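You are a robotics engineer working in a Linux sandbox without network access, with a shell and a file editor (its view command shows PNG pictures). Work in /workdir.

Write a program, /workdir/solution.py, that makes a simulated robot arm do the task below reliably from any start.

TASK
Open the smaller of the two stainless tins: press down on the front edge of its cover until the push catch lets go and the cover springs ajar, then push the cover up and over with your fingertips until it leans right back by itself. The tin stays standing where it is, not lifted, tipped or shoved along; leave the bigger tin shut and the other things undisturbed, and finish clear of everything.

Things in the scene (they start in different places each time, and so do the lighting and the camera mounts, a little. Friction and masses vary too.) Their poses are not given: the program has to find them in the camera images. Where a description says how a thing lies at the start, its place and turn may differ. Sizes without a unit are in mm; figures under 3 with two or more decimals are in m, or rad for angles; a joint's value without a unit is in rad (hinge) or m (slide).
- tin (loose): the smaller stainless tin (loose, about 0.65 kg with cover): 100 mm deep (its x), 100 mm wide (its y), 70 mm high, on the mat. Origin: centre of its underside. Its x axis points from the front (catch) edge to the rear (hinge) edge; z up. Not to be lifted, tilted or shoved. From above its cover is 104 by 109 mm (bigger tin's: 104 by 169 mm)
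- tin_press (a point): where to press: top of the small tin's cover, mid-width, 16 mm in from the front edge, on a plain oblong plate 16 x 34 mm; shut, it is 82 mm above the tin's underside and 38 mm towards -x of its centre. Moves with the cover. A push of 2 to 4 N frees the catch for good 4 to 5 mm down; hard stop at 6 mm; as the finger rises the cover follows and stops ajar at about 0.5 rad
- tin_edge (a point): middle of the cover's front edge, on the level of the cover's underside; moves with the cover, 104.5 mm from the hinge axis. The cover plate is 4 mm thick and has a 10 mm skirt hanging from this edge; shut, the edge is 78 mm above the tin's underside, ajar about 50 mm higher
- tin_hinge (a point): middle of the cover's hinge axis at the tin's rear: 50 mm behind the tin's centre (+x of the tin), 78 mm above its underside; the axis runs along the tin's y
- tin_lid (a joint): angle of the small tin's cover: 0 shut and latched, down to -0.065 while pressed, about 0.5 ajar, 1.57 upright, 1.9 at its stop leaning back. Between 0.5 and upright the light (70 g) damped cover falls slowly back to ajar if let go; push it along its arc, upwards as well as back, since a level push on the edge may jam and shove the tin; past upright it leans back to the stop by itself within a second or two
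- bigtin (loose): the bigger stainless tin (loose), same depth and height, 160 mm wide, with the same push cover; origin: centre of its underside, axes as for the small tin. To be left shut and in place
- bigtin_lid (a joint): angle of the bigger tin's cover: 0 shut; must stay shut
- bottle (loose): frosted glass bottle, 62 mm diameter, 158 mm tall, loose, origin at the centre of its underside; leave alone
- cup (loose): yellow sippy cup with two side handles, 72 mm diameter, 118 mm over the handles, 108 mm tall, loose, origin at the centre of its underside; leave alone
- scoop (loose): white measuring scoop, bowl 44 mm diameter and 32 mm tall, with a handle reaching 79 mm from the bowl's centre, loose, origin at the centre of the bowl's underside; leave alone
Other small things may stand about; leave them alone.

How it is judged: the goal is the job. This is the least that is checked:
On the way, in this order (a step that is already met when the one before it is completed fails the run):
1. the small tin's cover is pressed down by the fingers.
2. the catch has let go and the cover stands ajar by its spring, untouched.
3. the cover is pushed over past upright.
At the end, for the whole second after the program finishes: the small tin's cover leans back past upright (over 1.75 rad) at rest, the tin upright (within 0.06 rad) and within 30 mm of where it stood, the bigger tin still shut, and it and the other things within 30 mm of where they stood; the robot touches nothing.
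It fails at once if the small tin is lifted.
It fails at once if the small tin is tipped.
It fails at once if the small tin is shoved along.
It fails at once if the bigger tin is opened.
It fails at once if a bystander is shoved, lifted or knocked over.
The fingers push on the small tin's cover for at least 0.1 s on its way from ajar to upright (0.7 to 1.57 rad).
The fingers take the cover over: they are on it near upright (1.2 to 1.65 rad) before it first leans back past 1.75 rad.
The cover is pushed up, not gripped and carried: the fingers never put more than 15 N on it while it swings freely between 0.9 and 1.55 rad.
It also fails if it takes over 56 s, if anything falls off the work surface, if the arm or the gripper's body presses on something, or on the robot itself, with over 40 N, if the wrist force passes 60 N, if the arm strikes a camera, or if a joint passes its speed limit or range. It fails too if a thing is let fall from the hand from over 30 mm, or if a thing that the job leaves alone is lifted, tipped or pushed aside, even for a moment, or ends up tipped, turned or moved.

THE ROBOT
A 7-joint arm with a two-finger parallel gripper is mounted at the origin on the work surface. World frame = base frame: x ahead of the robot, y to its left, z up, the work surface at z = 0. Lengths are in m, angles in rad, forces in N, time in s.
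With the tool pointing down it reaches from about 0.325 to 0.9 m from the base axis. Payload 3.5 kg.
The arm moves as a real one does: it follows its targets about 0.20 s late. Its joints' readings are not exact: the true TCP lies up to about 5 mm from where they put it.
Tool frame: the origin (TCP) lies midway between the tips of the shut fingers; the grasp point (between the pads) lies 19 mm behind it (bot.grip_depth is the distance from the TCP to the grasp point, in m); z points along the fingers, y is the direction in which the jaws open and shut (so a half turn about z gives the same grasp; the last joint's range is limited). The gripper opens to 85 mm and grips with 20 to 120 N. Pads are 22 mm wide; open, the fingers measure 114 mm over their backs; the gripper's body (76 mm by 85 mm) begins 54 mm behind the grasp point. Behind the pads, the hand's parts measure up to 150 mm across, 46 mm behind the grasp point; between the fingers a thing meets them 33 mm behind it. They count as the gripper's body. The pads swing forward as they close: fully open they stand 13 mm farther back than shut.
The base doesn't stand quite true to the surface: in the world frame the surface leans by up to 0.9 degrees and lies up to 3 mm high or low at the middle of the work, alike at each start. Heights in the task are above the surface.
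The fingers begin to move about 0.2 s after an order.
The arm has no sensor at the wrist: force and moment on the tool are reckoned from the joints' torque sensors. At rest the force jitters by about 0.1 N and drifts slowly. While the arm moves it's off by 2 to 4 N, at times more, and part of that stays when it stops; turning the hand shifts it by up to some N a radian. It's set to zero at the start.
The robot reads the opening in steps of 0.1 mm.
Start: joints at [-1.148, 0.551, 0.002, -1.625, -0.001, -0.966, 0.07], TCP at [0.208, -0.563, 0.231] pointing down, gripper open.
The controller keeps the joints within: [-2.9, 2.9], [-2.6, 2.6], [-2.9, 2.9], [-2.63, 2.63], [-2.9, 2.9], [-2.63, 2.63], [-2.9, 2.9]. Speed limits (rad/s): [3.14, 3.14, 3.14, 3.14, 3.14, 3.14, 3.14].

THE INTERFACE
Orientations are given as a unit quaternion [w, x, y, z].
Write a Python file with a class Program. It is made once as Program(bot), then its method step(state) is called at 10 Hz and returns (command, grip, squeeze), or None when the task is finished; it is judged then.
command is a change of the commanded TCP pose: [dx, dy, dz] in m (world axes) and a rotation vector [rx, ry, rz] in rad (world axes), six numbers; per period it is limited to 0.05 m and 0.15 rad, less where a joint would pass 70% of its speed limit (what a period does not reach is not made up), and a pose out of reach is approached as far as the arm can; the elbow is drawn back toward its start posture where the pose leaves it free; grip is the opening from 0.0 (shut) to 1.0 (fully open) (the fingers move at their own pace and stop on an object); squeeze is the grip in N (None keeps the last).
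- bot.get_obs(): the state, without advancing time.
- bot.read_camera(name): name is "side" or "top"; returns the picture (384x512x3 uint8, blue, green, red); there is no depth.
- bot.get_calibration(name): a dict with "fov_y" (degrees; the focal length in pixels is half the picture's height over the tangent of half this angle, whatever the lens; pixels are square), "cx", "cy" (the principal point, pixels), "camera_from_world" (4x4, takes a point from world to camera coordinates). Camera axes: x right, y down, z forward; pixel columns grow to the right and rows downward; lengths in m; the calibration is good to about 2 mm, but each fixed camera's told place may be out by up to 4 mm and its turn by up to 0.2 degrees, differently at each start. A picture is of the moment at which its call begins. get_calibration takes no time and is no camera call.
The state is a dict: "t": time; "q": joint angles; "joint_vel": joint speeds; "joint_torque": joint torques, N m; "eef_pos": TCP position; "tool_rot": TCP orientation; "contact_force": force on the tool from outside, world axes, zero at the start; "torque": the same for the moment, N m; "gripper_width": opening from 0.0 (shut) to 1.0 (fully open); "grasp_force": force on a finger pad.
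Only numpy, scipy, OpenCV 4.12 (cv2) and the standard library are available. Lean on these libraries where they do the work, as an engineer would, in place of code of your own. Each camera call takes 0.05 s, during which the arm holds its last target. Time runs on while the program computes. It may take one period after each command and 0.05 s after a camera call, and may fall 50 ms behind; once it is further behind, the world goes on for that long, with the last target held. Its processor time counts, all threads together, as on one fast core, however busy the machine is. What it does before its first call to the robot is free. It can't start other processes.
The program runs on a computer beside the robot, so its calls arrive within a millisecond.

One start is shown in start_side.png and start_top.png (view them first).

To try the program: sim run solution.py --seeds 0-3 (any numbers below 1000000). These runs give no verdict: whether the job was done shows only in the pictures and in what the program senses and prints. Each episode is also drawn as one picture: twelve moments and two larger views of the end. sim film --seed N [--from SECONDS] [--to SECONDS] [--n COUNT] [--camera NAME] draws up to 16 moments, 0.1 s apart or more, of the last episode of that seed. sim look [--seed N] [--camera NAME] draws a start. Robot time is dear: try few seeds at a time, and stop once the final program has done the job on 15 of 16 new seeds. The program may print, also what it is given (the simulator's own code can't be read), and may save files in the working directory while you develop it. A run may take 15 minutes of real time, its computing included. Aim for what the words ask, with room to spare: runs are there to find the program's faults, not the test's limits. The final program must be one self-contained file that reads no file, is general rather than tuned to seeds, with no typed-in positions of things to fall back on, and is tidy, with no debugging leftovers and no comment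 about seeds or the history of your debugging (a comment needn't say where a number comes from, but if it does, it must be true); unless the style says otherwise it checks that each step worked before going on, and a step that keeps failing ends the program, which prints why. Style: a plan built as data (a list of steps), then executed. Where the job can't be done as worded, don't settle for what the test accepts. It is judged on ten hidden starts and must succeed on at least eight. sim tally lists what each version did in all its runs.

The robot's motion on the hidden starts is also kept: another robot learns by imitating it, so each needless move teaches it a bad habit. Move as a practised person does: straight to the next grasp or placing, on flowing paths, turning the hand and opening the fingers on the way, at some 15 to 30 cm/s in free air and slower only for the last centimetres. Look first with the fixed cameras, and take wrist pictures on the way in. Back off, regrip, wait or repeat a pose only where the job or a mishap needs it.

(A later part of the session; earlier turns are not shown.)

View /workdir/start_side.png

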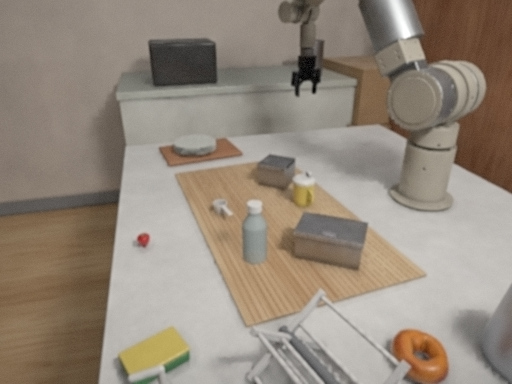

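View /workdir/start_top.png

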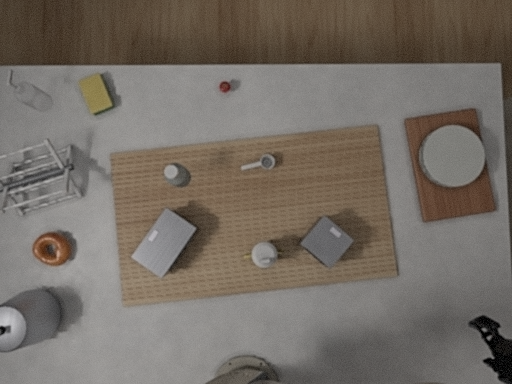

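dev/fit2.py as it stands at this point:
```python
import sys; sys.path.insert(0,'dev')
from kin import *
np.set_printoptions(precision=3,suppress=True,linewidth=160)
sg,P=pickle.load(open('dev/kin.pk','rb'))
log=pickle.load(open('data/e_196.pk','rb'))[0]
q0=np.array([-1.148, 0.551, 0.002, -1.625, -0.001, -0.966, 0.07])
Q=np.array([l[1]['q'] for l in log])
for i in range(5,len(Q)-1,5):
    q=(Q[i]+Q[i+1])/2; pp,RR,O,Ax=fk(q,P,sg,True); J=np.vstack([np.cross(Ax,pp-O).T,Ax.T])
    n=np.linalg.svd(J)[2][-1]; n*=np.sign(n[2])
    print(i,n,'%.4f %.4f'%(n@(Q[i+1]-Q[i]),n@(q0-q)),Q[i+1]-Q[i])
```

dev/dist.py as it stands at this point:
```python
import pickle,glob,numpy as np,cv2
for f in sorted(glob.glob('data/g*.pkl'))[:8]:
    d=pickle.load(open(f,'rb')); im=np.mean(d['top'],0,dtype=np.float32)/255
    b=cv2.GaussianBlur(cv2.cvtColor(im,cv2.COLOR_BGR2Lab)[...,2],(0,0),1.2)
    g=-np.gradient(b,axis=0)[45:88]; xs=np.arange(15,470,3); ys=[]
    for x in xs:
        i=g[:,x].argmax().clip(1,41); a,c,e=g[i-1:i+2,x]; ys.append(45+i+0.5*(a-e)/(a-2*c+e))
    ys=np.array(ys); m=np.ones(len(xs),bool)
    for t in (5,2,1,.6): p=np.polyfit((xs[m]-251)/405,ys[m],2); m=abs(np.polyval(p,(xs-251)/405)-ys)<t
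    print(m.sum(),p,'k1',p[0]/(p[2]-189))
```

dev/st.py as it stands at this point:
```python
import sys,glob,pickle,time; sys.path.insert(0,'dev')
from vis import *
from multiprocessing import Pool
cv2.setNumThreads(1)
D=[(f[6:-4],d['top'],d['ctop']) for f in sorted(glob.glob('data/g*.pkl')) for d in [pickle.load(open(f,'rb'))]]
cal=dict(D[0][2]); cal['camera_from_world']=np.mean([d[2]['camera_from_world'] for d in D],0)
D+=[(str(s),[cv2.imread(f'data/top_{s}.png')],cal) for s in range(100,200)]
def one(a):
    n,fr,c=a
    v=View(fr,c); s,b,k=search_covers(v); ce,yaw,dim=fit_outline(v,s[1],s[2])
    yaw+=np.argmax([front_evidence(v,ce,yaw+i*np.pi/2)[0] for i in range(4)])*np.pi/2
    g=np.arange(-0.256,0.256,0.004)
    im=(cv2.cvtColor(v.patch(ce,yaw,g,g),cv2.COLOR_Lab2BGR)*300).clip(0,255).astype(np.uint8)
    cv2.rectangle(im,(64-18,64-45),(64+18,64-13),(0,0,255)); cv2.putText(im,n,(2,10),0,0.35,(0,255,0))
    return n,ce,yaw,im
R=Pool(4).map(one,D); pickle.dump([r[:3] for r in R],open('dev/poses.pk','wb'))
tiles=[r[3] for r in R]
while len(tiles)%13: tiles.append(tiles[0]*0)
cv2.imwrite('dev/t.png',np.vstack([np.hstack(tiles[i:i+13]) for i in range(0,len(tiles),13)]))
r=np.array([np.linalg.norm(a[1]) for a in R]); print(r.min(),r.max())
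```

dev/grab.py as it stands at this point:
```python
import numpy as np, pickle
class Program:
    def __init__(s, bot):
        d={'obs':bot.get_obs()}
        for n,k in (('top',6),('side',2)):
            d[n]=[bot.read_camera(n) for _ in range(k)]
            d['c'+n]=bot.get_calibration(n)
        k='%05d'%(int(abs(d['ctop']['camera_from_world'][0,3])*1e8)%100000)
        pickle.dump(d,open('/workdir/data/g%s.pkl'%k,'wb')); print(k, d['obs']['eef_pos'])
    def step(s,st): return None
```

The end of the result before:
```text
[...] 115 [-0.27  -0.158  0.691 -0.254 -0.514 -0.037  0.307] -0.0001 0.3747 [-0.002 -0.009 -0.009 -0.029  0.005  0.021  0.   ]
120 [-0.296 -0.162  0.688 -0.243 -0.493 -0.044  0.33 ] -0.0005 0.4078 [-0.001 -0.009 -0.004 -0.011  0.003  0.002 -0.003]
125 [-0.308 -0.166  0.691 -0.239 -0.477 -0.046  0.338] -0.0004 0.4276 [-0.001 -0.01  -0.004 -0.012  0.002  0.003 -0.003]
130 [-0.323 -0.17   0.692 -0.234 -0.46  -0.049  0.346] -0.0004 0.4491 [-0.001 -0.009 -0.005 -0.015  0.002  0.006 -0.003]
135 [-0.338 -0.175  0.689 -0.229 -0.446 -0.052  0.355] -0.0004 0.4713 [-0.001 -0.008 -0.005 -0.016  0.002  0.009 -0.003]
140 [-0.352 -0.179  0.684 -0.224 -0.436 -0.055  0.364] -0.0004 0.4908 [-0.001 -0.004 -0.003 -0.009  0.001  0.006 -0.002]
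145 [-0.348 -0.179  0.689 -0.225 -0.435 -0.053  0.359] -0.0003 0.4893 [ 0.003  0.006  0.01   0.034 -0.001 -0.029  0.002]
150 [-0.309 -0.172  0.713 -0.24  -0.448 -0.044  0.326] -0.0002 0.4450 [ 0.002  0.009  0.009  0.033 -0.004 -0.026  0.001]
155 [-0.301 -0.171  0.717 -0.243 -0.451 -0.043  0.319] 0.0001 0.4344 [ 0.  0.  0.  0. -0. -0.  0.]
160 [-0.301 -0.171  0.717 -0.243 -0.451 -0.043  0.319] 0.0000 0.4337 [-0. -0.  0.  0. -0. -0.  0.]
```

```bash
cd /workdir; cat >> dev/fit2.py <<'E'
A=[];b=[]
for i in range(5,len(Q)-1):
    q=(Q[i]+Q[i+1])/2; pp,RR,O,Ax=fk(q,P,sg,True); J=np.vstack([np.cross(Ax,pp-O).T,Ax.T])
    n=np.linalg.svd(J)[2][-1]; n*=np.sign(n[2]); dt=(log[i+1][1]['t']-log[i][1]['t'])*10
    if dt<1.1: A.append(n*(q0-q)); b.append(n@(Q[i+1]-Q[i]))
A=np.array(A);b=np.array(b)
w=np.linalg.lstsq(A,b,rcond=None)[0];print(w,np.std(A@w-b),np.std(b))
import itertools
R=[]
for k in range(1,8):
  for c in itertools.combinations(range(7),k):
    a=A[:,c].sum(1); g=a@b/(a@a); R.append((np.sqrt(np.mean((g*a-b)**2)),c,g))
for r in sorted(R)[:4]: print(r)
E
python3 dev/fit2.py | tail -5
```

```text
[-0.005  0.047  0.049  0.048  0.044  0.046  0.005] 0.00028309494175630517 0.004473227481113037
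(np.float64(0.000309056693374114), (1, 2, 3, 4, 5), np.float64(0.049212199180193456))
(np.float64(0.0012507824437029164), (1, 2, 5), np.float64(0.0584840589825459))
(np.float64(0.0013147398072037766), (1, 2, 3, 4), np.float64(0.06018148766182549))
(np.float64(0.0017620982033582982), (1, 2, 4, 5, 6), np.float64(0.04173213890955752))
```

```bash
cd /workdir; cat > dev/qs.py <<'E'
import numpy as np
from scipy.interpolate import BSpline
def spl(P,n=600):
    P=np.array(P);k=min(3,len(P)-1); t=np.r_[[0]*k,np.linspace(0,1,len(P)-k+1),[1]*k]; return BSpline(t,P,k)(np.linspace(0,1,n))
def path(t,s0,s1,p0,zw):
    m=np.array([np.cos(t),np.sin(t)]);d=np.array([np.sin(t),-np.cos(t)])
    W=np.array([-66,zw])-11*m*[1,-1]
    ph=np.linspace(p0,1.655,10); s=np.linspace(s0,s1,10)
    A=np.c_[50-105*np.cos(ph),78+105*np.sin(ph)]-11*m+s[:,None]*d
    A[:,1]=np.maximum(A[:,1],W[1])
    return spl([W,*A]),m,d
def run(P,m,d,dx,dz,mu):
    ph=.405;sh=0;S=[];fm=0;P=P+[dx,dz]
    tip=lambda ph:np.array([50+sh-105*np.cos(ph),78+105*np.sin(ph)])
    for i in range(1,len(P)):
        c=P[i]+11*m; pen=(c-tip(ph))@m; s=(c-tip(ph))@d
        if pen>0:
            if s<0: return 99,-1,-1,ph
            tg=np.array([np.sin(ph),np.cos(ph)]); dp=pen/(tg@m); v=P[i]-P[i-1]
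            f=m+mu*np.sign((v-dp*tg)@d)*d
            tau=.02*dp/105/np.linalg.norm(v)*90+min(.036*np.cos(ph),.1*(ph-.405))
            lev=.105*(f@tg)
            if lev<=0 or tau/lev*f[0]>2.5:
                x=np.linalg.solve(np.c_[tg,[1,0]],v); sh+=max(x[1],0); ph+=x[0]/105
            else: ph+=dp/105
            S.append(s)
    return sh,min(S),max(S),ph+.095
for s0,s1,p0,zw in((24,16,.28,84),(22,18,.3,84),(26,18,.28,82),(22,16,.25,86)):
  print(s0,s1,p0,zw)
  for t in (0,.1,.2,.3,.45):
    P,m,d=path(t,s0,s1,p0,zw)
    for mu in (1.,1.4):
      R=np.array([run(P,m,d,dx,0,mu) for dx in(-10,-5,0,5,10)])
      print(' ',t,mu,'shift',R[:,0].round(1),'smin',R[:,1].round(),'smax',R[:,2].round(),R[[0,4],3].round(2))
E
python3 dev/qs.py
```

```text
24 16 0.28 84
  0 1.0 shift [14.4  4.6  0.   1.6  5.2] smin [ 5. 13. 16. 16. 16.] smax [15. 16. 24. 31. 34.] [1.52 1.8 ]
  0 1.4 shift [25.7  6.5  0.   1.6  5.2] smin [ 5. 13. 16. 16. 16.] smax [13. 16. 24. 31. 34.] [1.41 1.8 ]
  0.1 1.0 shift [8.2 2.6 0.1 1.8 5.2] smin [ 7. 15. 16. 16. 16.] smax [16. 17. 23. 29. 32.] [1.58 1.8 ]
  0.1 1.4 shift [13.   3.5  0.1  1.8  5.2] smin [ 7. 15. 16. 16. 16.] smax [15. 17. 23. 29. 32.] [1.53 1.8 ]
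  0.2 1.0 shift [4.8 1.5 0.3 2.  5.5] smin [ 9. 16. 16. 16. 16.] smax [16. 17. 23. 28. 30.] [1.61 1.79]
  0.2 1.4 shift [7.6 2.  0.3 2.  5.5] smin [ 9. 16. 16. 16. 16.] smax [16. 17. 23. 28. 30.] [1.58 1.79]
  0.3 1.0 shift [2.4 0.9 0.5 2.4 5.9] smin [10. 16. 16. 16. 16.] smax [16. 17. 22. 26. 28.] [1.63 1.79]
  0.3 1.4 shift [4.6 1.2 0.5 2.4 5.9] smin [10. 16. 16. 16. 16.] smax [16. 17. 22. 26. 28.] [1.61 1.79]
  0.45 1.0 shift [0.  0.  0.1 1.5 3.3] smin [12. 17. 16. 16. 15.] smax [17. 18. 23. 27. 30.] [1.65 1.82]
  0.45 1.4 shift [1.9 0.7 0.9 3.  6.5] smin [12. 17. 16. 16. 16.] smax [17. 17. 22. 25. 27.] [1.64 1.78]
22 18 0.3 84
  0 1.0 shift [18.3  6.7  0.1  1.9  5.2] smin [ 4. 12. 18. 18. 18.] smax [16. 18. 22. 29. 32.] [1.48 1.8 ]
  0 1.4 shift [47.9 10.5  0.1  1.9  5.2] smin [ 4. 12. 18. 18. 18.] smax [ 6. 18. 22. 29. 32.] [1.18 1.8 ]
  0.1 1.0 shift [10.4  3.9  0.1  1.8  5.1] smin [ 6. 13. 18. 18. 18.] smax [18. 18. 22. 28. 31.] [1.56 1.8 ]
  0.1 1.4 shift [17.6  6.   0.1  1.8  5.1] smin [ 6. 13. 18. 18. 18.] smax [17. 18. 22. 28. 31.] [1.49 1.8 ]
  0.2 1.0 shift [6.1 2.3 0.2 1.9 5.1] smin [ 8. 14. 18. 18. 18.] smax [18. 19. 22. 27. 29.] [1.6 1.8]
  0.2 1.4 shift [10.2  3.7  0.2  1.9  5.1] smin [ 8. 14. 18. 18. 18.] smax [18. 19. 22. 27. 29.] [1.56 1.8 ]
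  0.3 1.0 shift [3.1 1.3 0.3 2.2 5.4] smin [ 9. 15. 18. 18. 18.] smax [18. 19. 21. 26. 28.] [1.62 1.8 ]
  0.3 1.4 shift [6.3 2.4 0.3 2.2 5.4] smin [ 9. 15. 18. 18. 18.] smax [18. 19. 21. 26. 28.] [1.59 1.8 ]
  0.45 1.0 shift [0.  0.  0.1 1.1 3.2] smin [10. 16. 18. 18. 17.] smax [19. 19. 22. 26. 29.] [1.65 1.82]
  0.45 1.4 shift [2.7 1.3 0.8 2.7 6. ] smin [10. 16. 18. 18. 18.] smax [19. 19. 21. 24. 26.] [1.63 1.79]
26 18 0.28 82
  0 1.0 shift [14.4  4.6  0.   1.6  5.2] smin [ 7. 15. 18. 18. 18.] smax [17. 18. 26. 33. 36.] [1.52 1.8 ]
  0 1.4 shift [25.7  6.5  0.   1.6  5.2] smin [ 7. 15. 18. 18. 18.] smax [15. 18. 26. 33. 36.] [1.41 1.8 ]
  0.1 1.0 shift [8.2 2.6 0.1 1.8 5.2] smin [ 9. 17. 18. 18. 18.] smax [18. 19. 25. 31. 34.] [1.58 1.8 ]
  0.1 1.4 shift [13.   3.5  0.1  1.8  5.2] smin [ 9. 17. 18. 18. 18.] smax [17. 19. 25. 31. 34.] [1.53 1.8 ]
  0.2 1.0 shift [4.8 1.5 0.3 2.  5.5] smin [11. 18. 18. 18. 18.] smax [18. 19. 25. 29. 32.] [1.61 1.79]
  0.2 1.4 shift [7.6 2.  0.3 2.  5.5] smin [11. 18. 18. 18. 18.] smax [18. 19. 25. 29. 32.] [1.58 1.79]
  0.3 1.0 shift [2.4 0.8 0.5 2.4 5.8] smin [12. 18. 18. 18. 18.] smax [18. 19. 24. 28. 30.] [1.63 1.79]
  0.3 1.4 shift [4.6 1.2 0.5 2.4 5.8] smin [12. 18. 18. 18. 18.] smax [18. 19. 24. 28. 30.] [1.61 1.79]
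  0.45 1.0 shift [0.  0.  0.1 1.5 3.6] smin [14. 19. 18. 18. 17.] smax [19. 20. 25. 29. 32.] [1.65 1.82]
  0.45 1.4 shift [1.9 0.7 0.8 2.9 6.5] smin [14. 19. 18. 18. 18.] smax [19. 19. 24. 27. 29.] [1.64 1.79]
22 16 0.25 86
  0 1.0 shift [16.3  5.8  0.1  1.4  5. ] smin [ 3. 11. 16. 16. 16.] smax [15. 16. 22. 29. 32.] [1.5 1.8]
  0 1.4 shift [32.5  8.7  0.1  1.4  5. ] smin [ 3. 11. 16. 16. 16.] smax [11. 16. 22. 29. 32.] [1.34 1.8 ]
  0.1 1.0 shift [9.4 3.4 0.3 1.5 5. ] smin [ 5. 13. 16. 16. 16.] smax [16. 17. 21. 27. 30.] [1.57 1.8 ]
  0.1 1.4 shift [15.3  4.9  0.3  1.5  5. ] smin [ 5. 13. 16. 16. 16.] smax [15. 16. 21. 27. 30.] [1.51 1.8 ]
  0.2 1.0 shift [5.5 2.  0.5 1.8 5.3] smin [ 7. 14. 16. 16. 16.] smax [16. 17. 21. 26. 28.] [1.6 1.8]
  0.2 1.4 shift [8.9 3.  0.5 1.8 5.3] smin [ 7. 14. 16. 16. 16.] smax [16. 17. 21. 26. 28.] [1.57 1.8 ]
  0.3 1.0 shift [2.7 1.1 0.6 2.2 5.8] smin [ 8. 15. 16. 16. 16.] smax [16. 17. 21. 25. 27.] [1.63 1.79]
  0.3 1.4 shift [5.4 1.9 0.6 2.2 5.8] smin [ 8. 15. 16. 16. 16.] smax [16. 17. 21. 25. 27.] [1.6  1.79]
  0.45 1.0 shift [0.  0.  0.  1.4 4.1] smin [10. 15. 16. 16. 16.] smax [17. 17. 21. 25. 28.] [1.65 1.81]
  0.45 1.4 shift [2.3 1.  0.9 2.9 6.6] smin [10. 15. 16. 16. 16.] smax [17. 17. 20. 24. 25.] [1.63 1.78]
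```

```bash
cd /workdir; cat > solution.py <<'E'
"""Open the smaller push-catch tin with the tips of the shut fingers.

The top camera gives the tin's pose and the places of tall things near it. The hand leans
towards the tin's front, as far as the arm and those things allow, and keeps that lean while it
presses the catch, slips off the front edge and pushes the cover over along its arc.

Tin frame: origin in the middle of the underside, x from the catch to the hinge, z up.
"""
from collections import deque
from dataclasses import dataclass
from typing import Callable

import cv2
import numpy as np
from scipy.interpolate import BSpline
from scipy.ndimage import map_coordinates, maximum_filter
from scipy.spatial.transform import Rotation, Slerp

# The tin
MAT = 0.003                         # rough thickness; the press measures the tin's true height
COVER_TOP = 0.082
COVER = (0.104, 0.109)
COVER_THICKNESS, SKIRT = 0.004, 0.010
COVER_CENTRE_X = -0.0025
HINGE = np.array([0.050, 0.078])    # x, z
HINGE_TO_EDGE = 0.1045
PLATE_X, PLATE = -0.038, (0.016, 0.034)
PRESS_TRAVEL = 0.006

# The arm: each joint's offset from the one before and its axis, fitted to the robot's readings
PERIOD = 0.1
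LAG = 0.3                           # from giving a target to reading it back
JOINT_OFFSETS = np.array([[0, 0, 0], [0, 0, 0.3439], [0, 0.1172, 0], [0, 0, 0.5265],
                          [0, -0.0943, 0], [0, 0, 0.3921], [0, -0.0643, 0]])
JOINT_AXES = np.array([[0, 0, 1], [0, 1, 0], [0, 0, 1], [0, -1, 0],
                       [0, 0, 1], [0, -1, 0], [0, 0, 1]], float)
WRIST_TO_TCP = 0.3379
JOINT_RANGE = np.array([2.9, 2.6, 2.9, 2.63, 2.9, 2.63, 2.9])
POSTURE_PULL = np.array([0, 0.05, 0.05, 0.05, 0.05, 0.05, 0])
PAD_HALF_WIDTH = 0.011
# Boxes round the shut hand, in the tool frame: (centre, half size)
HAND_BOXES = np.array([[[0, 0, -0.020], [0.012, 0.020, 0.020]],
                       [[0, 0, -0.053], [0.020, 0.065, 0.013]],
                       [[0, 0, -0.088], [0.038, 0.075, 0.023]],
                       [[0, 0, -0.180], [0.045, 0.045, 0.070]]])

# Motion
LEANS = (0.55, 0.45, 0.35, 0.27, 0.2, 0.1, 0.0)     # best first: more lean, less risk of a jam
TRAVEL_HEIGHT = 0.215
ACCELERATION, TURN_RATE = 0.6, 1.1
PRESS_SPEED, PRESS_END_SPEED = 0.025, 0.012
TOUCH_FORCE, STOP_FORCE, BUMP_FORCE = 2.5, 8.0, 14.0
HEIGHT_DOUBT = 0.015
TRIES = 3

# Vision
SEARCH_X, SEARCH_Y, CELL = (0.25, 0.85), (-0.55, 0.55), 0.003
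COLOUR_WEIGHT = np.float32([0.5, 1, 1])             # Lab; shadows mostly change the lightness


class Fault(Exception):
    """A step did not do what it should."""


def turn2(angle):
    c, s = np.cos(angle), np.sin(angle)
    return np.array([[c, -s], [s, c]])


def tool_rotation(state):
    return Rotation.from_quat(np.roll(state["tool_rot"], -1))


@dataclass
class Tin:
    origin: np.ndarray
    turn: Rotation

    def to_world(self, points):
        return self.origin + np.asarray(points) @ self.turn.as_matrix().T

    def midplane_to_world(self, xz):
        return self.to_world(np.insert(np.asarray(xz, float), 1, 0, axis=-1))


# ---------------------------------------------------------------------------------- vision

class View:
    """A camera's picture in Lab colour, averaged over a few frames, read at world points."""

    def __init__(self, bot, name, frames=1):
        pictures = [bot.read_camera(name) for _ in range(frames)]
        mean = np.mean(pictures, axis=0, dtype=np.float32) / 255
        self.lab = cv2.cvtColor(mean, cv2.COLOR_BGR2Lab)
        told = bot.get_calibration(name)
        self.focal = mean.shape[0] / 2 / np.tan(np.radians(told["fov_y"]) / 2)
        lens = np.array([[self.focal, 0, told["cx"]], [0, self.focal, told["cy"]], [0, 0, 1]])
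        self.projection = lens @ np.asarray(told["camera_from_world"])[:3]

    def depth(self, points):
        return points @ self.projection[2, :3] + self.projection[2, 3]

    def pixels(self, points):
        image = points @ self.projection[:, :3].T + self.projection[:, 3]
        return (image[..., :2] / image[..., 2:]).astype(np.float32)

    def patch(self, centre, yaw, xs, ys):
        """Colours on a level grid at the height of the shut cover; axis 0 runs along xs."""
        grid = np.stack(np.meshgrid(xs, ys, indexing="ij"), -1) @ turn2(yaw).T + centre
        points = np.dstack([grid, np.full(grid.shape[:2], MAT + COVER_TOP)])
        return cv2.remap(self.lab, self.pixels(points), None, cv2.INTER_LINEAR,
                         borderMode=cv2.BORDER_REPLICATE)


def box_mean(image, size):
    return cv2.blur(image, (round(size / CELL) | 1,) * 2)


def search_cover(top):
    """Rough centre and yaw of the plain grey oblong that has an edge at each side of COVER."""
    xs, ys = np.arange(*SEARCH_X, CELL), np.arange(*SEARCH_Y, CELL)
    lab = cv2.GaussianBlur(top.patch((0, 0), 0, xs, ys), (0, 0), 0.8) * COLOUR_WEIGHT
    gx, gy = cv2.Sobel(lab, -1, 0, 1, scale=1 / 8), cv2.Sobel(lab, -1, 1, 0, scale=1 / 8)
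    gxx, gxy, gyy = (gx * gx).sum(2), (gx * gy).sum(2), (gy * gy).sum(2)
    rough = box_mean(np.minimum(np.sqrt(gxx + gyy), 1.5), 0.06)
    chroma = np.linalg.norm(lab[..., 1:], axis=2)
    inner = box_mean(chroma, 0.06)
    plain = (rough < 0.7) & (inner < 10) & (box_mean(chroma, 0.2) > inner + 2)
    cells = np.argwhere(plain)
    if len(cells) == 0:
        raise Fault("nothing like a tin's cover shows in the top picture")
    along, flat = np.linspace(-0.42, 0.42, 9), np.array([len(ys), 1])
    found = []
    for yaw in np.radians(np.arange(0, 180, 5)):
        axes, score = turn2(yaw).T, 1.0
        for k, (nx, ny) in enumerate(axes.astype(np.float32)):
            edge = np.sqrt(np.clip(gxx * nx * nx + 2 * gxy * nx * ny + gyy * ny * ny, 0, 9))
            for sign in (-1, 1):
                side = sign * COVER[k] / 2 * axes[k] + np.outer(along * COVER[1 - k], axes[1 - k])
                at = (np.rint(side / CELL).astype(int) @ flat)[:, None] + cells @ flat
                score = score * edge.take(at, mode="clip").mean(0)
        score = score ** 0.25 - rough[plain]
        found.append((score.max(), yaw, *cells[score.argmax()]))
    score, yaw, row, column = max(found)
    if score < 1.2:
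        raise Fault("the small tin's cover does not show in the top picture")
    return np.array([xs[row], ys[column]]), yaw


def fit_outline(top, centre, yaw):
    """Refine the cover's centre and yaw by fitting a line to each of its four edges."""
    pitch = 0.0005
    depths, along = np.arange(0.040, 0.068, pitch), np.linspace(-0.04, 0.04, 17)
    slopes = np.linspace(-0.08, 0.08, 17)
    rows = np.arange(len(depths))[:, None] + slopes[:, None, None] * along / pitch
    columns = np.broadcast_to(np.arange(len(along)), rows.shape)
    expected = np.exp(-0.5 * ((depths - np.mean(COVER) / 2) / 0.008) ** 2)
    for _ in range(2):
        reach, slant = [], []
        for side in range(4):
            strip = top.patch(centre, yaw + side * np.pi / 2, depths, along) * COLOUR_WEIGHT
            change = np.linalg.norm(np.gradient(cv2.blur(strip, (3, 3)), axis=0), axis=2)
            lines = np.tanh(map_coordinates(change, [rows, columns], order=1)).mean(2) * expected
            slope, depth = np.unravel_index(lines.argmax(), lines.shape)
            reach.append(depths[depth])
            slant.append(slopes[slope])
        centre = centre + turn2(yaw) @ [reach[0] - reach[2], reach[1] - reach[3]] / 2
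        yaw -= np.median(slant)
    return centre, yaw


def facing_score(top, centre, yaw):
    """How well this yaw puts the press plate at the front and the dark hinge at the rear."""
    xs, ys = np.linspace(-0.047, -0.015, 17), np.linspace(-0.034, 0.034, 35)
    lab = top.patch(centre, yaw, xs, ys)
    x, y = np.meshgrid(xs - (PLATE_X - COVER_CENTRE_X), ys, indexing="ij")
    outside = np.maximum(abs(x) - PLATE[0] / 2, abs(y) - PLATE[1] / 2)
    shading, around = np.stack([np.ones_like(x), x, y], -1), outside > 0.004
    mark = lab - shading @ np.linalg.lstsq(shading[around], lab[around], rcond=None)[0]
    plate = np.sqrt((cv2.blur(mark, (3, 3))[outside < 0] ** 2).sum(1).mean())

    ys = np.linspace(-0.05, 0.05, 51)
    rear = top.patch(centre, yaw, np.linspace(0.053, 0.057, 5), ys)[..., 0].mean(0)
    hinge = rear[abs(ys) > 0.039].mean() / rear[(abs(ys) > 0.018) & (abs(ys) < 0.032)].mean()
    return np.log(plate) + 2 * np.log(hinge)


def find_tin(top):
    centre, yaw = fit_outline(top, *search_cover(top))
    yaw = max(yaw + np.arange(4) * np.pi / 2, key=lambda turn: facing_score(top, centre, turn))
    turn = Rotation.from_euler("z", yaw)
    return Tin(np.append(centre, MAT) - turn.apply([COVER_CENTRE_X, 0, 0]), turn)


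def find_tall_things(top, tin):
    """Points round the tops of the grey, round things near the tin, each as tall as the bottle."""
    span = np.arange(-0.35, 0.35, CELL)
    chroma = np.linalg.norm(top.patch(tin.origin[:2], 0, span, span)[..., 1:], axis=2)
    offsets = np.arange(-20, 21) * CELL
    x, y = np.meshgrid(offsets, offsets, indexing="ij")
    radius, quadrant = np.hypot(x, y), 2 * (x > 0) + (y > 0)

    def mean_over(kernel):
        return cv2.filter2D(chroma, -1, kernel / kernel.sum())

    ring = (radius > 0.042) & (radius < 0.056)
    around = np.sort([mean_over(ring & (quadrant == k)) for k in range(4)], axis=0)[1:].mean(0)
    inside = mean_over(radius < 0.03)
    contrast = (around - inside) / (around + 5)
    places = span[np.argwhere((contrast > 0.42) & (contrast == maximum_filter(contrast, 21)))]
    places = places[np.linalg.norm(places, axis=1) > 0.09] + tin.origin[:2]
    angles = np.linspace(0, 2 * np.pi, 12, endpoint=False)
    shape = [[r * np.cos(a), r * np.sin(a), z]
             for r, z in ((0.020, 0.161), (0.036, 0.120)) for a in angles]
    return (np.insert(places, 2, 0, axis=1)[:, None] + shape).reshape(-1, 3)


#ANGLE#
def cover_angle(tin, q, views):
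    return None
#END#


# -------------------------------------------------------------------------------- planning

def arm_pose(q):
    """The joints' places and axes, and the TCP's position and rotation matrix."""
    place, frame, places, axes = np.zeros(3), np.eye(3), [], []
    turns = Rotation.from_rotvec(JOINT_AXES * q[:, None]).as_matrix()
    for offset, axis, turn in zip(JOINT_OFFSETS, JOINT_AXES, turns):
        place = place + frame @ offset
        places.append(place)
        axes.append(frame @ axis)
        frame = frame @ turn
    tcp = place + WRIST_TO_TCP * frame[:, 2]
    return np.array(places), np.array(axes), tcp, frame * [-1, -1, 1]


def joint_margin(q, positions, rotations):
    """Least room, in rad, that the joints keep to their limits, speeds and a straight elbow."""
    rest, margin = q, np.inf
    for position, rotation in zip(positions, rotations.as_matrix()):
        before = q
        for pull in (POSTURE_PULL, 0):
            places, axes, tcp, frame = arm_pose(q)
            jacobian = np.vstack([np.cross(axes, tcp - places).T, axes.T])
            error = np.append(position - tcp, cv2.Rodrigues(rotation @ frame.T)[0])
            drawn = pull * (rest - q)
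            q = q + drawn + jacobian.T @ np.linalg.solve(
                jacobian @ jacobian.T + 1e-4 * np.eye(6), error - jacobian @ drawn)
        margin = min(margin, (JOINT_RANGE - abs(q)).min(), abs(q[3]) - 0.4,
                     2 * (0.22 - abs(q - before).max()))
        if margin < 0:
            break
    return margin


def hand_clearance(points, positions, rotations):
    """Least distance between the hand, along a path, and the points."""
    local = (points - positions[:, None]) @ rotations.as_matrix()
    gaps = np.maximum(abs(local[:, :, None] - HAND_BOXES[:, 0]) - HAND_BOXES[:, 1], 0)
    return np.linalg.norm(gaps, axis=-1).min(initial=np.inf)


def timed_path(controls, turn_from, turn_to, speed, end_speed=0.0):
    """Poses, one a period, along the spline of the control points; the turn is made on the way."""
    degree = min(3, len(controls) - 1)
    knots = np.pad(np.linspace(0, 1, len(controls) - degree + 1), degree, mode="edge")
    points = BSpline(knots, controls, degree)(np.linspace(0, 1, 300))
    steps = np.maximum(np.linalg.norm(np.diff(points, axis=0), axis=1), 1e-7)
    gone = np.append(0, np.cumsum(steps))
    share = np.minimum(gone / (0.9 * gone[-1]), 1)
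    share = share * share * (3 - 2 * share)
    turning = (turn_to * turn_from.inv()).magnitude() * np.gradient(share, gone)
    speeds = np.minimum.reduce([
        np.full_like(gone, speed), TURN_RATE / np.maximum(turning, 1e-6),
        np.sqrt(2 * ACCELERATION * gone),
        np.sqrt(end_speed ** 2 + ACCELERATION * (gone[-1] - gone))])
    times = np.append(0, np.cumsum(2 * steps / (speeds[1:] + speeds[:-1])))
    ticks = np.linspace(0, times[-1], int(np.ceil(times[-1] / PERIOD)) + 1)[1:]
    positions = np.transpose([np.interp(ticks, times, axis) for axis in points.T])
    slerp = Slerp([0, 1], Rotation.concatenate([turn_from, turn_to]))
    return positions, slerp(np.interp(ticks, times, share))


@dataclass
class Glide:
    """A flowing move through (x, z) control points of the TCP in the tin's midplane."""
    points: list
    speed: float
    end_speed: float = 0.0

    def path(self, tin, position, turn_from, turn_to):
        controls = tin.midplane_to_world(self.points)
        away = position - controls[0]
        if np.linalg.norm(away) > 0.2:      # from afar: keep high until nearly there
            controls = np.vstack([controls[0] + away * s / np.linalg.norm(away)
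                                  for s in (0.15, 0.07)] + [controls])
        return timed_path(np.vstack([position, controls]), turn_from, turn_to,
                          self.speed, self.end_speed)


@dataclass
class Press:
    """A slow move straight down to the cover's hard stop, expected at this height of the TCP."""
    stop_height: float


@dataclass
class Step:
    name: str
    move: Glide | Press
    check: Callable                 # a method of Program; raises Fault if the step did not work
    way_back: Glide                 # after a fault: a safe move to where ...
    resume_at: str                  # ... this step can begin


def make_plan(lean):
    """The steps of the job for a hand that leans by this angle towards the tin's front."""
    along = np.array([np.sin(lean), -np.cos(lean)])
    to_face = PAD_HALF_WIDTH * np.array([np.cos(lean), np.sin(lean)])   # TCP to the pushing face
    press_x = PLATE_X - 0.002 + to_face[0]
    touch_z = COVER_TOP + to_face[1]
    waiting = (-0.066 - to_face[0], touch_z + 0.002)    # just outside the cover's sweep

    # The skirt's lip circles the hinge. It meets the pads well behind their tips and slides
    # down them while the cover is low, so that friction lifts the cover and cannot jam it.
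    lip_angles = np.linspace(0.27, 1.75 - SKIRT / HINGE_TO_EDGE, 11)
    lips = HINGE + np.hypot(HINGE_TO_EDGE, SKIRT) * np.c_[-np.cos(lip_angles), np.sin(lip_angles)]
    arc = lips - to_face + np.outer(np.interp(lip_angles, (0.27, 1.1), (0.028, 0.016)), along)
    arc[:, 1] = np.maximum(arc[:, 1], waiting[1])

    clear = (0.0, TRAVEL_HEIGHT)
    rise = Glide([(waiting[0], 0.15), (waiting[0], TRAVEL_HEIGHT)], 0.15)
    line_up = Glide([(waiting[0] - 0.01, 0.18), (waiting[0], 0.14), waiting], 0.15)
    return [
        Step("reach over the press plate",
             Glide([(press_x, TRAVEL_HEIGHT), (press_x, 0.15), (press_x, touch_z + HEIGHT_DOUBT)],
                   0.28, PRESS_SPEED),
             Program.check_on_track, Glide([clear], 0.15), "reach over the press plate"),
        Step("press the catch", Press(touch_z - PRESS_TRAVEL),
             Program.check_pressed, Glide([clear], 0.15), "reach over the press plate"),
        Step("let the cover spring ajar",
             Glide([(press_x, touch_z + 0.012), (press_x - 0.02, touch_z + 0.014),
                    (waiting[0], touch_z + 0.010), waiting], 0.12),
             Program.check_ajar, rise, "reach over the press plate"),
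        Step("push the cover over", Glide(list(arc), 0.11),
             Program.check_on_track, line_up, "push the cover over"),
        Step("draw the hand clear", Glide([arc[-1] - (0.03, 0), clear], 0.2),
             Program.check_open, line_up, "push the cover over"),
    ]


def choose_plan(tin, tall_things, state):
    """The plan and hand orientation with the most lean that suits the arm and the neighbours."""
    start, options = tool_rotation(state), []
    for lean in LEANS:
        plan = make_plan(lean)
        turns = [tin.turn * Rotation.from_euler("YZ", [np.pi - lean, spin]) for spin in (0, np.pi)]
        for turn in sorted(turns, key=lambda r: (r * start.inv()).magnitude()):
            paths, position, rotation = [], state["eef_pos"], start
            for step in plan:
                if isinstance(step.move, Glide):
                    paths.append(step.move.path(tin, position, rotation, turn))
                    position, rotation = paths[-1][0][-1], turn
                else:
                    position = position - [0, 0, HEIGHT_DOUBT + PRESS_TRAVEL]
            positions = np.vstack([path[0] for path in paths])
            rotations = Rotation.concatenate([path[1] for path in paths])
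            room = hand_clearance(tall_things, positions, rotations) / 0.015
            if room > 0:
                room = min(room, joint_margin(state["q"], positions, rotations) / 0.12)
            if room >= 1:
                return plan, turn
            options.append((room, plan, turn))
    room, plan, turn = max(options, key=lambda option: option[0])
    if room <= 0:
        raise Fault("the hand cannot get to the front of the tin")
    return plan, turn


# ------------------------------------------------------------------------------- execution

class Program:
    def __init__(self, bot):
        self.bot = bot
        self.state = bot.get_obs()
        self.position, self.rotation = self.state["eef_pos"], tool_rotation(self.state)
        self.sent = deque([(self.state["t"], self.position)], maxlen=10)
        self.forces = deque(maxlen=3)
        self.felt_stop = False
        self.targets = self.run()

    def step(self, state):
        self.state = state
        self.forces.append(state["contact_force"])
        target = next(self.targets, None)
        if target is None:
            return None
        position, rotation = target
        command = np.append(position - self.position, (rotation * self.rotation.inv()).as_rotvec())
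        self.position, self.rotation = position, rotation
        self.sent.append((state["t"], position))
        return command, 0.0, 40.0

    def run(self):
        """Look, plan, then carry out and check each step; yields one target pose a period."""
        try:
            self.before = {"top": View(self.bot, "top", 4), "side": View(self.bot, "side", 2)}
            self.tin = find_tin(self.before["top"])
            tall_things = find_tall_things(self.before["top"], self.tin)
            plan, self.turn = choose_plan(self.tin, tall_things, self.state)
        except Fault as fault:
            print(f"Not started: {fault}")
            return
        names, index = [step.name for step in plan], 0
        faults = dict.fromkeys(names, 0)
        while index < len(plan):
            step = plan[index]
            try:
                yield from (self.glide if isinstance(step.move, Glide) else self.press)(step.move)
                yield from step.check(self)
                index += 1
            except Fault as fault:
                faults[step.name] += 1
                print(f"'{step.name}' failed: {fault}")
                if faults[step.name] == TRIES:
                    print(f"Giving up after {TRIES} tries")
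                    yield from self.rise()
                    return
                yield from self.glide(step.way_back, guarded=False)
                index = names.index(step.resume_at)
        print("The small tin is open")

    # Moves

    def tracking_error(self):
        """Measured position less the target that the arm should have reached by now."""
        times, positions = zip(*self.sent)
        due = [np.interp(self.state["t"] - LAG, times, axis) for axis in np.transpose(positions)]
        return self.state["eef_pos"] - due

    def take_up_offset(self):
        """Commands are increments, so keep the idea of the commanded position true to the arm."""
        shift = 0.15 * self.tracking_error()
        self.position = self.position + shift
        self.sent = deque([(t, position + shift) for t, position in self.sent], self.sent.maxlen)

    def glide(self, move, guarded=True):
        positions, rotations = move.path(self.tin, self.position, self.rotation, self.turn)
        for position, rotation in zip(positions, rotations):
            if self.state["eef_pos"][2] > 0.12:
                self.take_up_offset()
            yield position, rotation
            if guarded and self.pushed_back(position) > BUMP_FORCE:
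                raise Fault("the hand ran into something")

    def pushed_back(self, position):
        """The force against the hand's motion."""
        ahead = position - self.state["eef_pos"]
        return -self.state["contact_force"] @ ahead / max(np.linalg.norm(ahead), 0.01)

    def press(self, move):
        stop = self.tin.origin[2] + move.stop_height
        unloaded, self.felt_stop = np.median(self.forces, axis=0)[2], False
        while self.state["eef_pos"][2] > stop - HEIGHT_DOUBT:
            height, force = self.state["eef_pos"][2], self.state["contact_force"][2] - unloaded
            speed = PRESS_END_SPEED if force > TOUCH_FORCE else PRESS_SPEED
            yield self.position - [0, 0, speed * PERIOD], self.rotation
            stalled = height - self.state["eef_pos"][2] < 0.4 * PRESS_END_SPEED * PERIOD
            force = self.state["contact_force"][2] - unloaded
            if force > (STOP_FORCE if stalled else 2 * STOP_FORCE):
                self.felt_stop = True
                break
        self.height_error = self.state["eef_pos"][2] - stop

    def hold(self, seconds):
        for _ in range(round(seconds / PERIOD)):
            yield self.position, self.rotation

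    def rise(self):
        top = np.append(self.position[:2], TRAVEL_HEIGHT + 0.03)
        yield from zip(*timed_path([self.position, top], self.rotation, self.rotation, 0.15))
        yield from self.hold(LAG)

    # Checks; these may hold the arm while they look

    def check_on_track(self):
        miss = np.linalg.norm(self.tracking_error())
        if miss > 0.008:
            raise Fault(f"the hand is {miss * 1000:.0f} mm off its path")
        yield from ()

    def check_pressed(self):
        if not self.felt_stop or abs(self.height_error) > HEIGHT_DOUBT:
            raise Fault("the cover's hard stop was not felt at the height expected")
        self.tin.origin[2] += self.height_error
        yield from ()

    def check_ajar(self):
        yield from self.watch_cover(0.3, 0.8, "ajar")

    def check_open(self):
        yield from self.watch_cover(1.75, 2.1, "leaning back")

    def watch_cover(self, low, high, wording):
        """Look at the cover, again if it may still be on its way, until its angle is in range."""
        for _ in range(3):
            yield from self.hold(0.4)
            views = [(before, View(self.bot, name)) for name, before in self.before.items()]
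            angle = cover_angle(self.tin, self.state["q"], views)
            if angle is None or low <= angle <= high:
                return
        raise Fault(f"the cover is seen at {angle:.2f} rad, not {wording}")
E
cat > dev/wrap_tail.py <<'E'

import pickle as _pk
_P=Program
class _Bot:
    def __init__(s,bot): s.b=bot; s.shots=[]
    def __getattr__(s,n): return getattr(s.b,n)
    def read_camera(s,n):
        im=s.b.read_camera(n); o=s.b.get_obs(); s.shots.append((n,o['t'],o['q'],im)); return im
_ca=cover_angle
def cover_angle(*a):
    r=_ca(*a); print('angle',r); return r
class _W:
    def __init__(s,bot): s.bot=_Bot(bot); s.p=_P(s.bot); s.log=[]; s.neg=False
    def step(s,st):
        p=s.p; s.log.append((st,p.position.copy(),p.rotation.as_quat()))
        r=p.step(st)
        if r is None:
            yaw=p.tin.turn.as_euler('zyx')[0]; k='%.0f_%.0f'%(p.tin.origin[1]*1000,np.degrees(yaw)%360)
            lean=np.arccos(-p.turn.as_matrix()[2,2])
            print(k,'tin',p.tin.origin.round(4),'lean %.2f'%lean,'t0 %.2f'%s.log[1][0]['t'])
            _pk.dump(dict(log=s.log,shots=s.bot.shots,cal={n:s.bot.get_calibration(n) for n in('top','side')},o=p.tin.origin,yaw=yaw,lean=lean),open('/workdir/data/r_%s.pk'%k,'wb'))
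        return r
E
cat > dev/mk.sh <<'E'
cd /workdir; sed 's/^class Program:/class Program0:/; s/Program\.check/Program0.check/' solution.py > dev/w.py; sed 's/_P=Program/_P=Program0/; s/class _W:/class Program:/' dev/wrap_tail.py >> dev/w.py
E
cat > dev/off.py <<'E'
import sys,glob,pickle,time; sys.path.insert(0,'.')
from solution import *
import solution as S
from multiprocessing import Pool
cv2.setNumThreads(1)
class B:
    def __init__(s,fr,c): s.fr=list(fr); s.c=c
    def read_camera(s,n): return s.fr.pop(0)
    def get_calibration(s,n): return s.c
G=[(f[6:-4],d) for f in sorted(glob.glob('data/g*.pkl')) for d in [pickle.load(open(f,'rb'))]]
D=[(n,d['top'][:4],d['ctop']) for n,d in G]; st=G[0][1]['obs']
cal=dict(D[0][2]); cal['camera_from_world']=np.mean([d[2]['camera_from_world'] for d in D],0)
D+=[(f[9:-4],[cv2.imread(f)],cal) for f in sorted(glob.glob('data/top_???.png'))]
old={n:(c,y) for n,c,y in pickle.load(open('dev/poses.pk','rb'))}
def one(a):
    n,fr,c=a; t=time.process_time()
    v=View(B(fr,c),'top',len(fr)); tin=find_tin(v); tall=find_tall_things(v,tin); t1=time.process_time()
    try: plan,turn=choose_plan(tin,tall,st); lean=np.arccos(-turn.as_matrix()[2,2]); rot=(turn*tool_rotation(st).inv()).magnitude()
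    except Fault as f: lean=rot=-1
    t2=time.process_time()
    yaw=tin.turn.as_euler('zyx')[0]; g=np.arange(-0.256,0.256,0.004)
    im=(cv2.cvtColor(v.patch(tin.origin[:2],yaw,g,g),cv2.COLOR_Lab2BGR)*300).clip(0,255).astype(np.uint8)
    for p in tall.reshape(-1,24,3).mean(1):
        l=tin.turn.inv().apply(p-tin.origin)/.004+64; cv2.circle(im,(int(l[1]),int(l[0])),9,(0,0,255))
    cv2.putText(im,'%s %.2f'%(n,lean),(2,10),0,0.35,(0,255,0))
    rel=(np.degrees(yaw-np.arctan2(*tin.origin[1::-1]))+180)%360-180
    dy=np.degrees((yaw-old[n][1]+np.pi)%(2*np.pi)-np.pi) if n in old else 0
    return n,np.linalg.norm(tin.origin[:2]),rel,lean,rot,t1-t,t2-t1,dy,im
if __name__=='__main__':
  R=Pool(4).map(one,D)
  for r in R:
    if r[3]<.54 or r[4]>1.9 or abs(r[7])>3: print(r[0],np.round(r[1:8],2))
  print(np.mean([r[5:7] for r in R],0))
  tiles=[r[-1] for r in R][-117:]
  while len(tiles)%13: tiles.append(tiles[0]*0)
  cv2.imwrite('dev/t.png',np.vstack([np.hstack(tiles[i:i+13]) for i in range(0,len(tiles),13)]))
E
OMP_NUM_THREADS=1 python3 dev/off.py
```

View /workdir/dev/t.png

```text
001 [ 4.9000e-01  1.6731e+02  4.5000e-01  8.1000e-01  8.0000e-02  5.0000e-02
 -2.9000e-01]
002 [6.7000e-01 1.3364e+02 1.0000e-01 1.0000e-01 7.0000e-02 1.6000e-01
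 2.9000e-01]
003 [ 6.30e-01 -8.55e+01  2.70e-01  7.90e-01  7.00e-02  7.00e-02  2.90e-01]
42558 [ 6.0000e-01  1.0588e+02  0.0000e+00  5.0000e-02  8.0000e-02  1.1000e-01
 -1.3000e-01]
86740 [ 5.9000e-01  1.4372e+02  3.5000e-01  9.6000e-01  7.0000e-02  6.0000e-02
 -1.1500e+00]
100 [  0.57 -66.73   0.35   0.75   0.16   0.07  -1.43]
101 [ 6.4000e-01 -1.4654e+02  5.5000e-01  2.1700e+00  7.0000e-02  3.0000e-02
  8.6000e-01]
105 [ 0.55 52.78  0.35  0.65  0.08  0.09  0.86]
108 [  0.52 -28.85   0.35   0.36   0.16   0.06  -0.86]
110 [5.800e-01 8.344e+01 0.000e+00 4.700e-01 8.000e-02 2.200e-01 0.000e+00]
111 [ 5.0000e-01 -1.5764e+02  0.0000e+00  2.2200e+00  7.0000e-02  1.0000e-01
 -8.6000e-01]
115 [ 5.6000e-01  1.1557e+02  4.5000e-01  7.3000e-01  7.0000e-02  4.0000e-02
 -5.7000e-01]
116 [ 7.1000e-01 -1.0757e+02  0.0000e+00  1.1000e+00  8.0000e-02  1.9000e-01
 -4.2000e-01]
119 [ 0.51  7.95 -1.   -1.    0.07  0.07 -0.57]
121 [ 5.800e-01 -4.006e+01  4.500e-01  1.040e+00  8.000e-02  4.000e-02
 -2.900e-01]
122 [ 5.9000e-01 -1.0881e+02  5.5000e-01  2.0300e+00  8.0000e-02  3.0000e-02
 -2.9000e-01]
123 [ 6.200e-01  9.114e+01  4.500e-01  8.500e-01  8.000e-02  5.000e-02
 -5.700e-01]
124 [ 6.100e-01  8.135e+01  4.500e-01  7.500e-01  8.000e-02  5.000e-02
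 -8.600e-01]
127 [ 5.9000e-01 -1.2938e+02  2.7000e-01  1.6500e+00  8.0000e-02  1.0000e-01
  9.9000e-01]
130 [ 0.51  3.31  0.35  1.72  0.08  0.07 -0.86]
131 [ 4.7000e-01 -1.2671e+02 -1.0000e+00 -1.0000e+00  7.0000e-02  4.0000e-02
 -1.7200e+00]
132 [ 0.55 14.38  0.45  1.11  0.07  0.03  0.16]
134 [ 6.1000e-01 -1.5968e+02  4.5000e-01  1.2800e+00  7.0000e-02  3.0000e-02
  1.4300e+00]
137 [ 5.9000e-01 -1.4103e+02  3.5000e-01  1.5600e+00  8.0000e-02  5.0000e-02
 -5.7000e-01]
139 [  0.55 -15.83   0.35   1.5    0.08   0.04   0.29]
145 [ 4.5000e-01 -1.3833e+02  5.5000e-01  2.3800e+00  8.0000e-02  3.0000e-02
 -2.9000e-01]
147 [ 5.00e-01  8.82e+01  3.50e-01  3.50e-01  8.00e-02  8.00e-02 -8.60e-01]
148 [  0.59 -24.62   0.45   1.18   0.08   0.04  -0.29]
149 [ 5.0000e-01 -1.1881e+02 -1.0000e+00 -1.0000e+00  8.0000e-02  8.0000e-02
 -1.4300e+00]
150 [ 6.1000e-01 -1.6946e+02  4.5000e-01  1.3100e+00  7.0000e-02  4.0000e-02
 -2.9000e-01]
151 [ 4.9000e-01 -1.1279e+02  5.5000e-01  2.9700e+00  7.0000e-02  3.0000e-02
 -8.6000e-01]
152 [ 0.57 22.25 -1.   -1.    0.08  0.08 -1.15]
155 [ 0.47 -0.52  0.27  1.35  0.08  0.09 -0.29]
157 [ 4.700e-01  8.143e+01  3.500e-01  7.400e-01  8.000e-02  8.000e-02
 -1.300e-01]
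159 [ 0.46 20.73  0.27  1.58  0.08  0.07 -0.29]
162 [ 0.55 23.48  0.35  1.18  0.08  0.08 -1.15]
164 [  0.68 -52.38   0.1    0.81   0.08   0.11  -1.72]
168 [ 4.6000e-01 -1.3641e+02  5.5000e-01  1.9400e+00  7.0000e-02  3.0000e-02
 -1.1500e+00]
169 [ 6.6000e-01  1.1268e+02 -1.0000e+00 -1.0000e+00  7.0000e-02  5.0000e-02
  2.9000e-01]
170 [ 5.2000e-01 -1.6919e+02  5.5000e-01  1.9500e+00  8.0000e-02  2.0000e-02
  5.7000e-01]
174 [  0.52 -40.51   0.35   0.44   0.08   0.05   0.  ]
175 [ 0.56 19.49  0.45  1.24  0.07  0.04 -0.57]
176 [0.51 6.64 0.35 0.89 0.07 0.05 0.57]
177 [ 5.600e-01 -8.805e+01  5.500e-01  2.300e+00  8.000e-02  3.000e-02
  5.700e-01]
181 [4.9000e-01 1.2269e+02 2.7000e-01 6.6000e-01 8.0000e-02 8.0000e-02
 2.9000e-01]
183 [  0.47 -15.83   0.1    1.62   0.08   0.09  -0.29]
189 [ 6.300e-01  8.209e+01  0.000e+00  4.000e-02  7.000e-02  1.300e-01
 -1.430e+00]
194 [ 0.54 33.36  0.45  1.11  0.08  0.05 -0.57]
196 [ 5.4000e-01 -1.5046e+02  0.0000e+00  1.3500e+00  8.0000e-02  9.0000e-02
  0.0000e+00]
197 [ 0.53 76.22  0.    0.81  0.08  0.09  0.57]
198 [  0.54 -55.35   0.27   0.88   0.08   0.07  -0.57]
[0.07985012 0.04285346]
/workdir/dev/off.py:18: RuntimeWarning: invalid value encountered in arccos
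  try: plan,turn=choose_plan(tin,tall,st); lean=np.arccos(-turn.as_matrix()[2,2]); rot=(turn*tool_rotation(st).inv()).magnitude()
/workdir/dev/off.py:18: RuntimeWarning: invalid value encountered in arccos
  try: plan,turn=choose_plan(tin,tall,st); lean=np.arccos(-turn.as_matrix()[2,2]); rot=(turn*tool_rotation(st).inv()).magnitude()
/workdir/dev/off.py:18: RuntimeWarning: invalid value encountered in arccos
  try: plan,turn=choose_plan(tin,tall,st); lean=np.arccos(-turn.as_matrix()[2,2]); rot=(turn*tool_rotation(st).inv()).magnitude()
```

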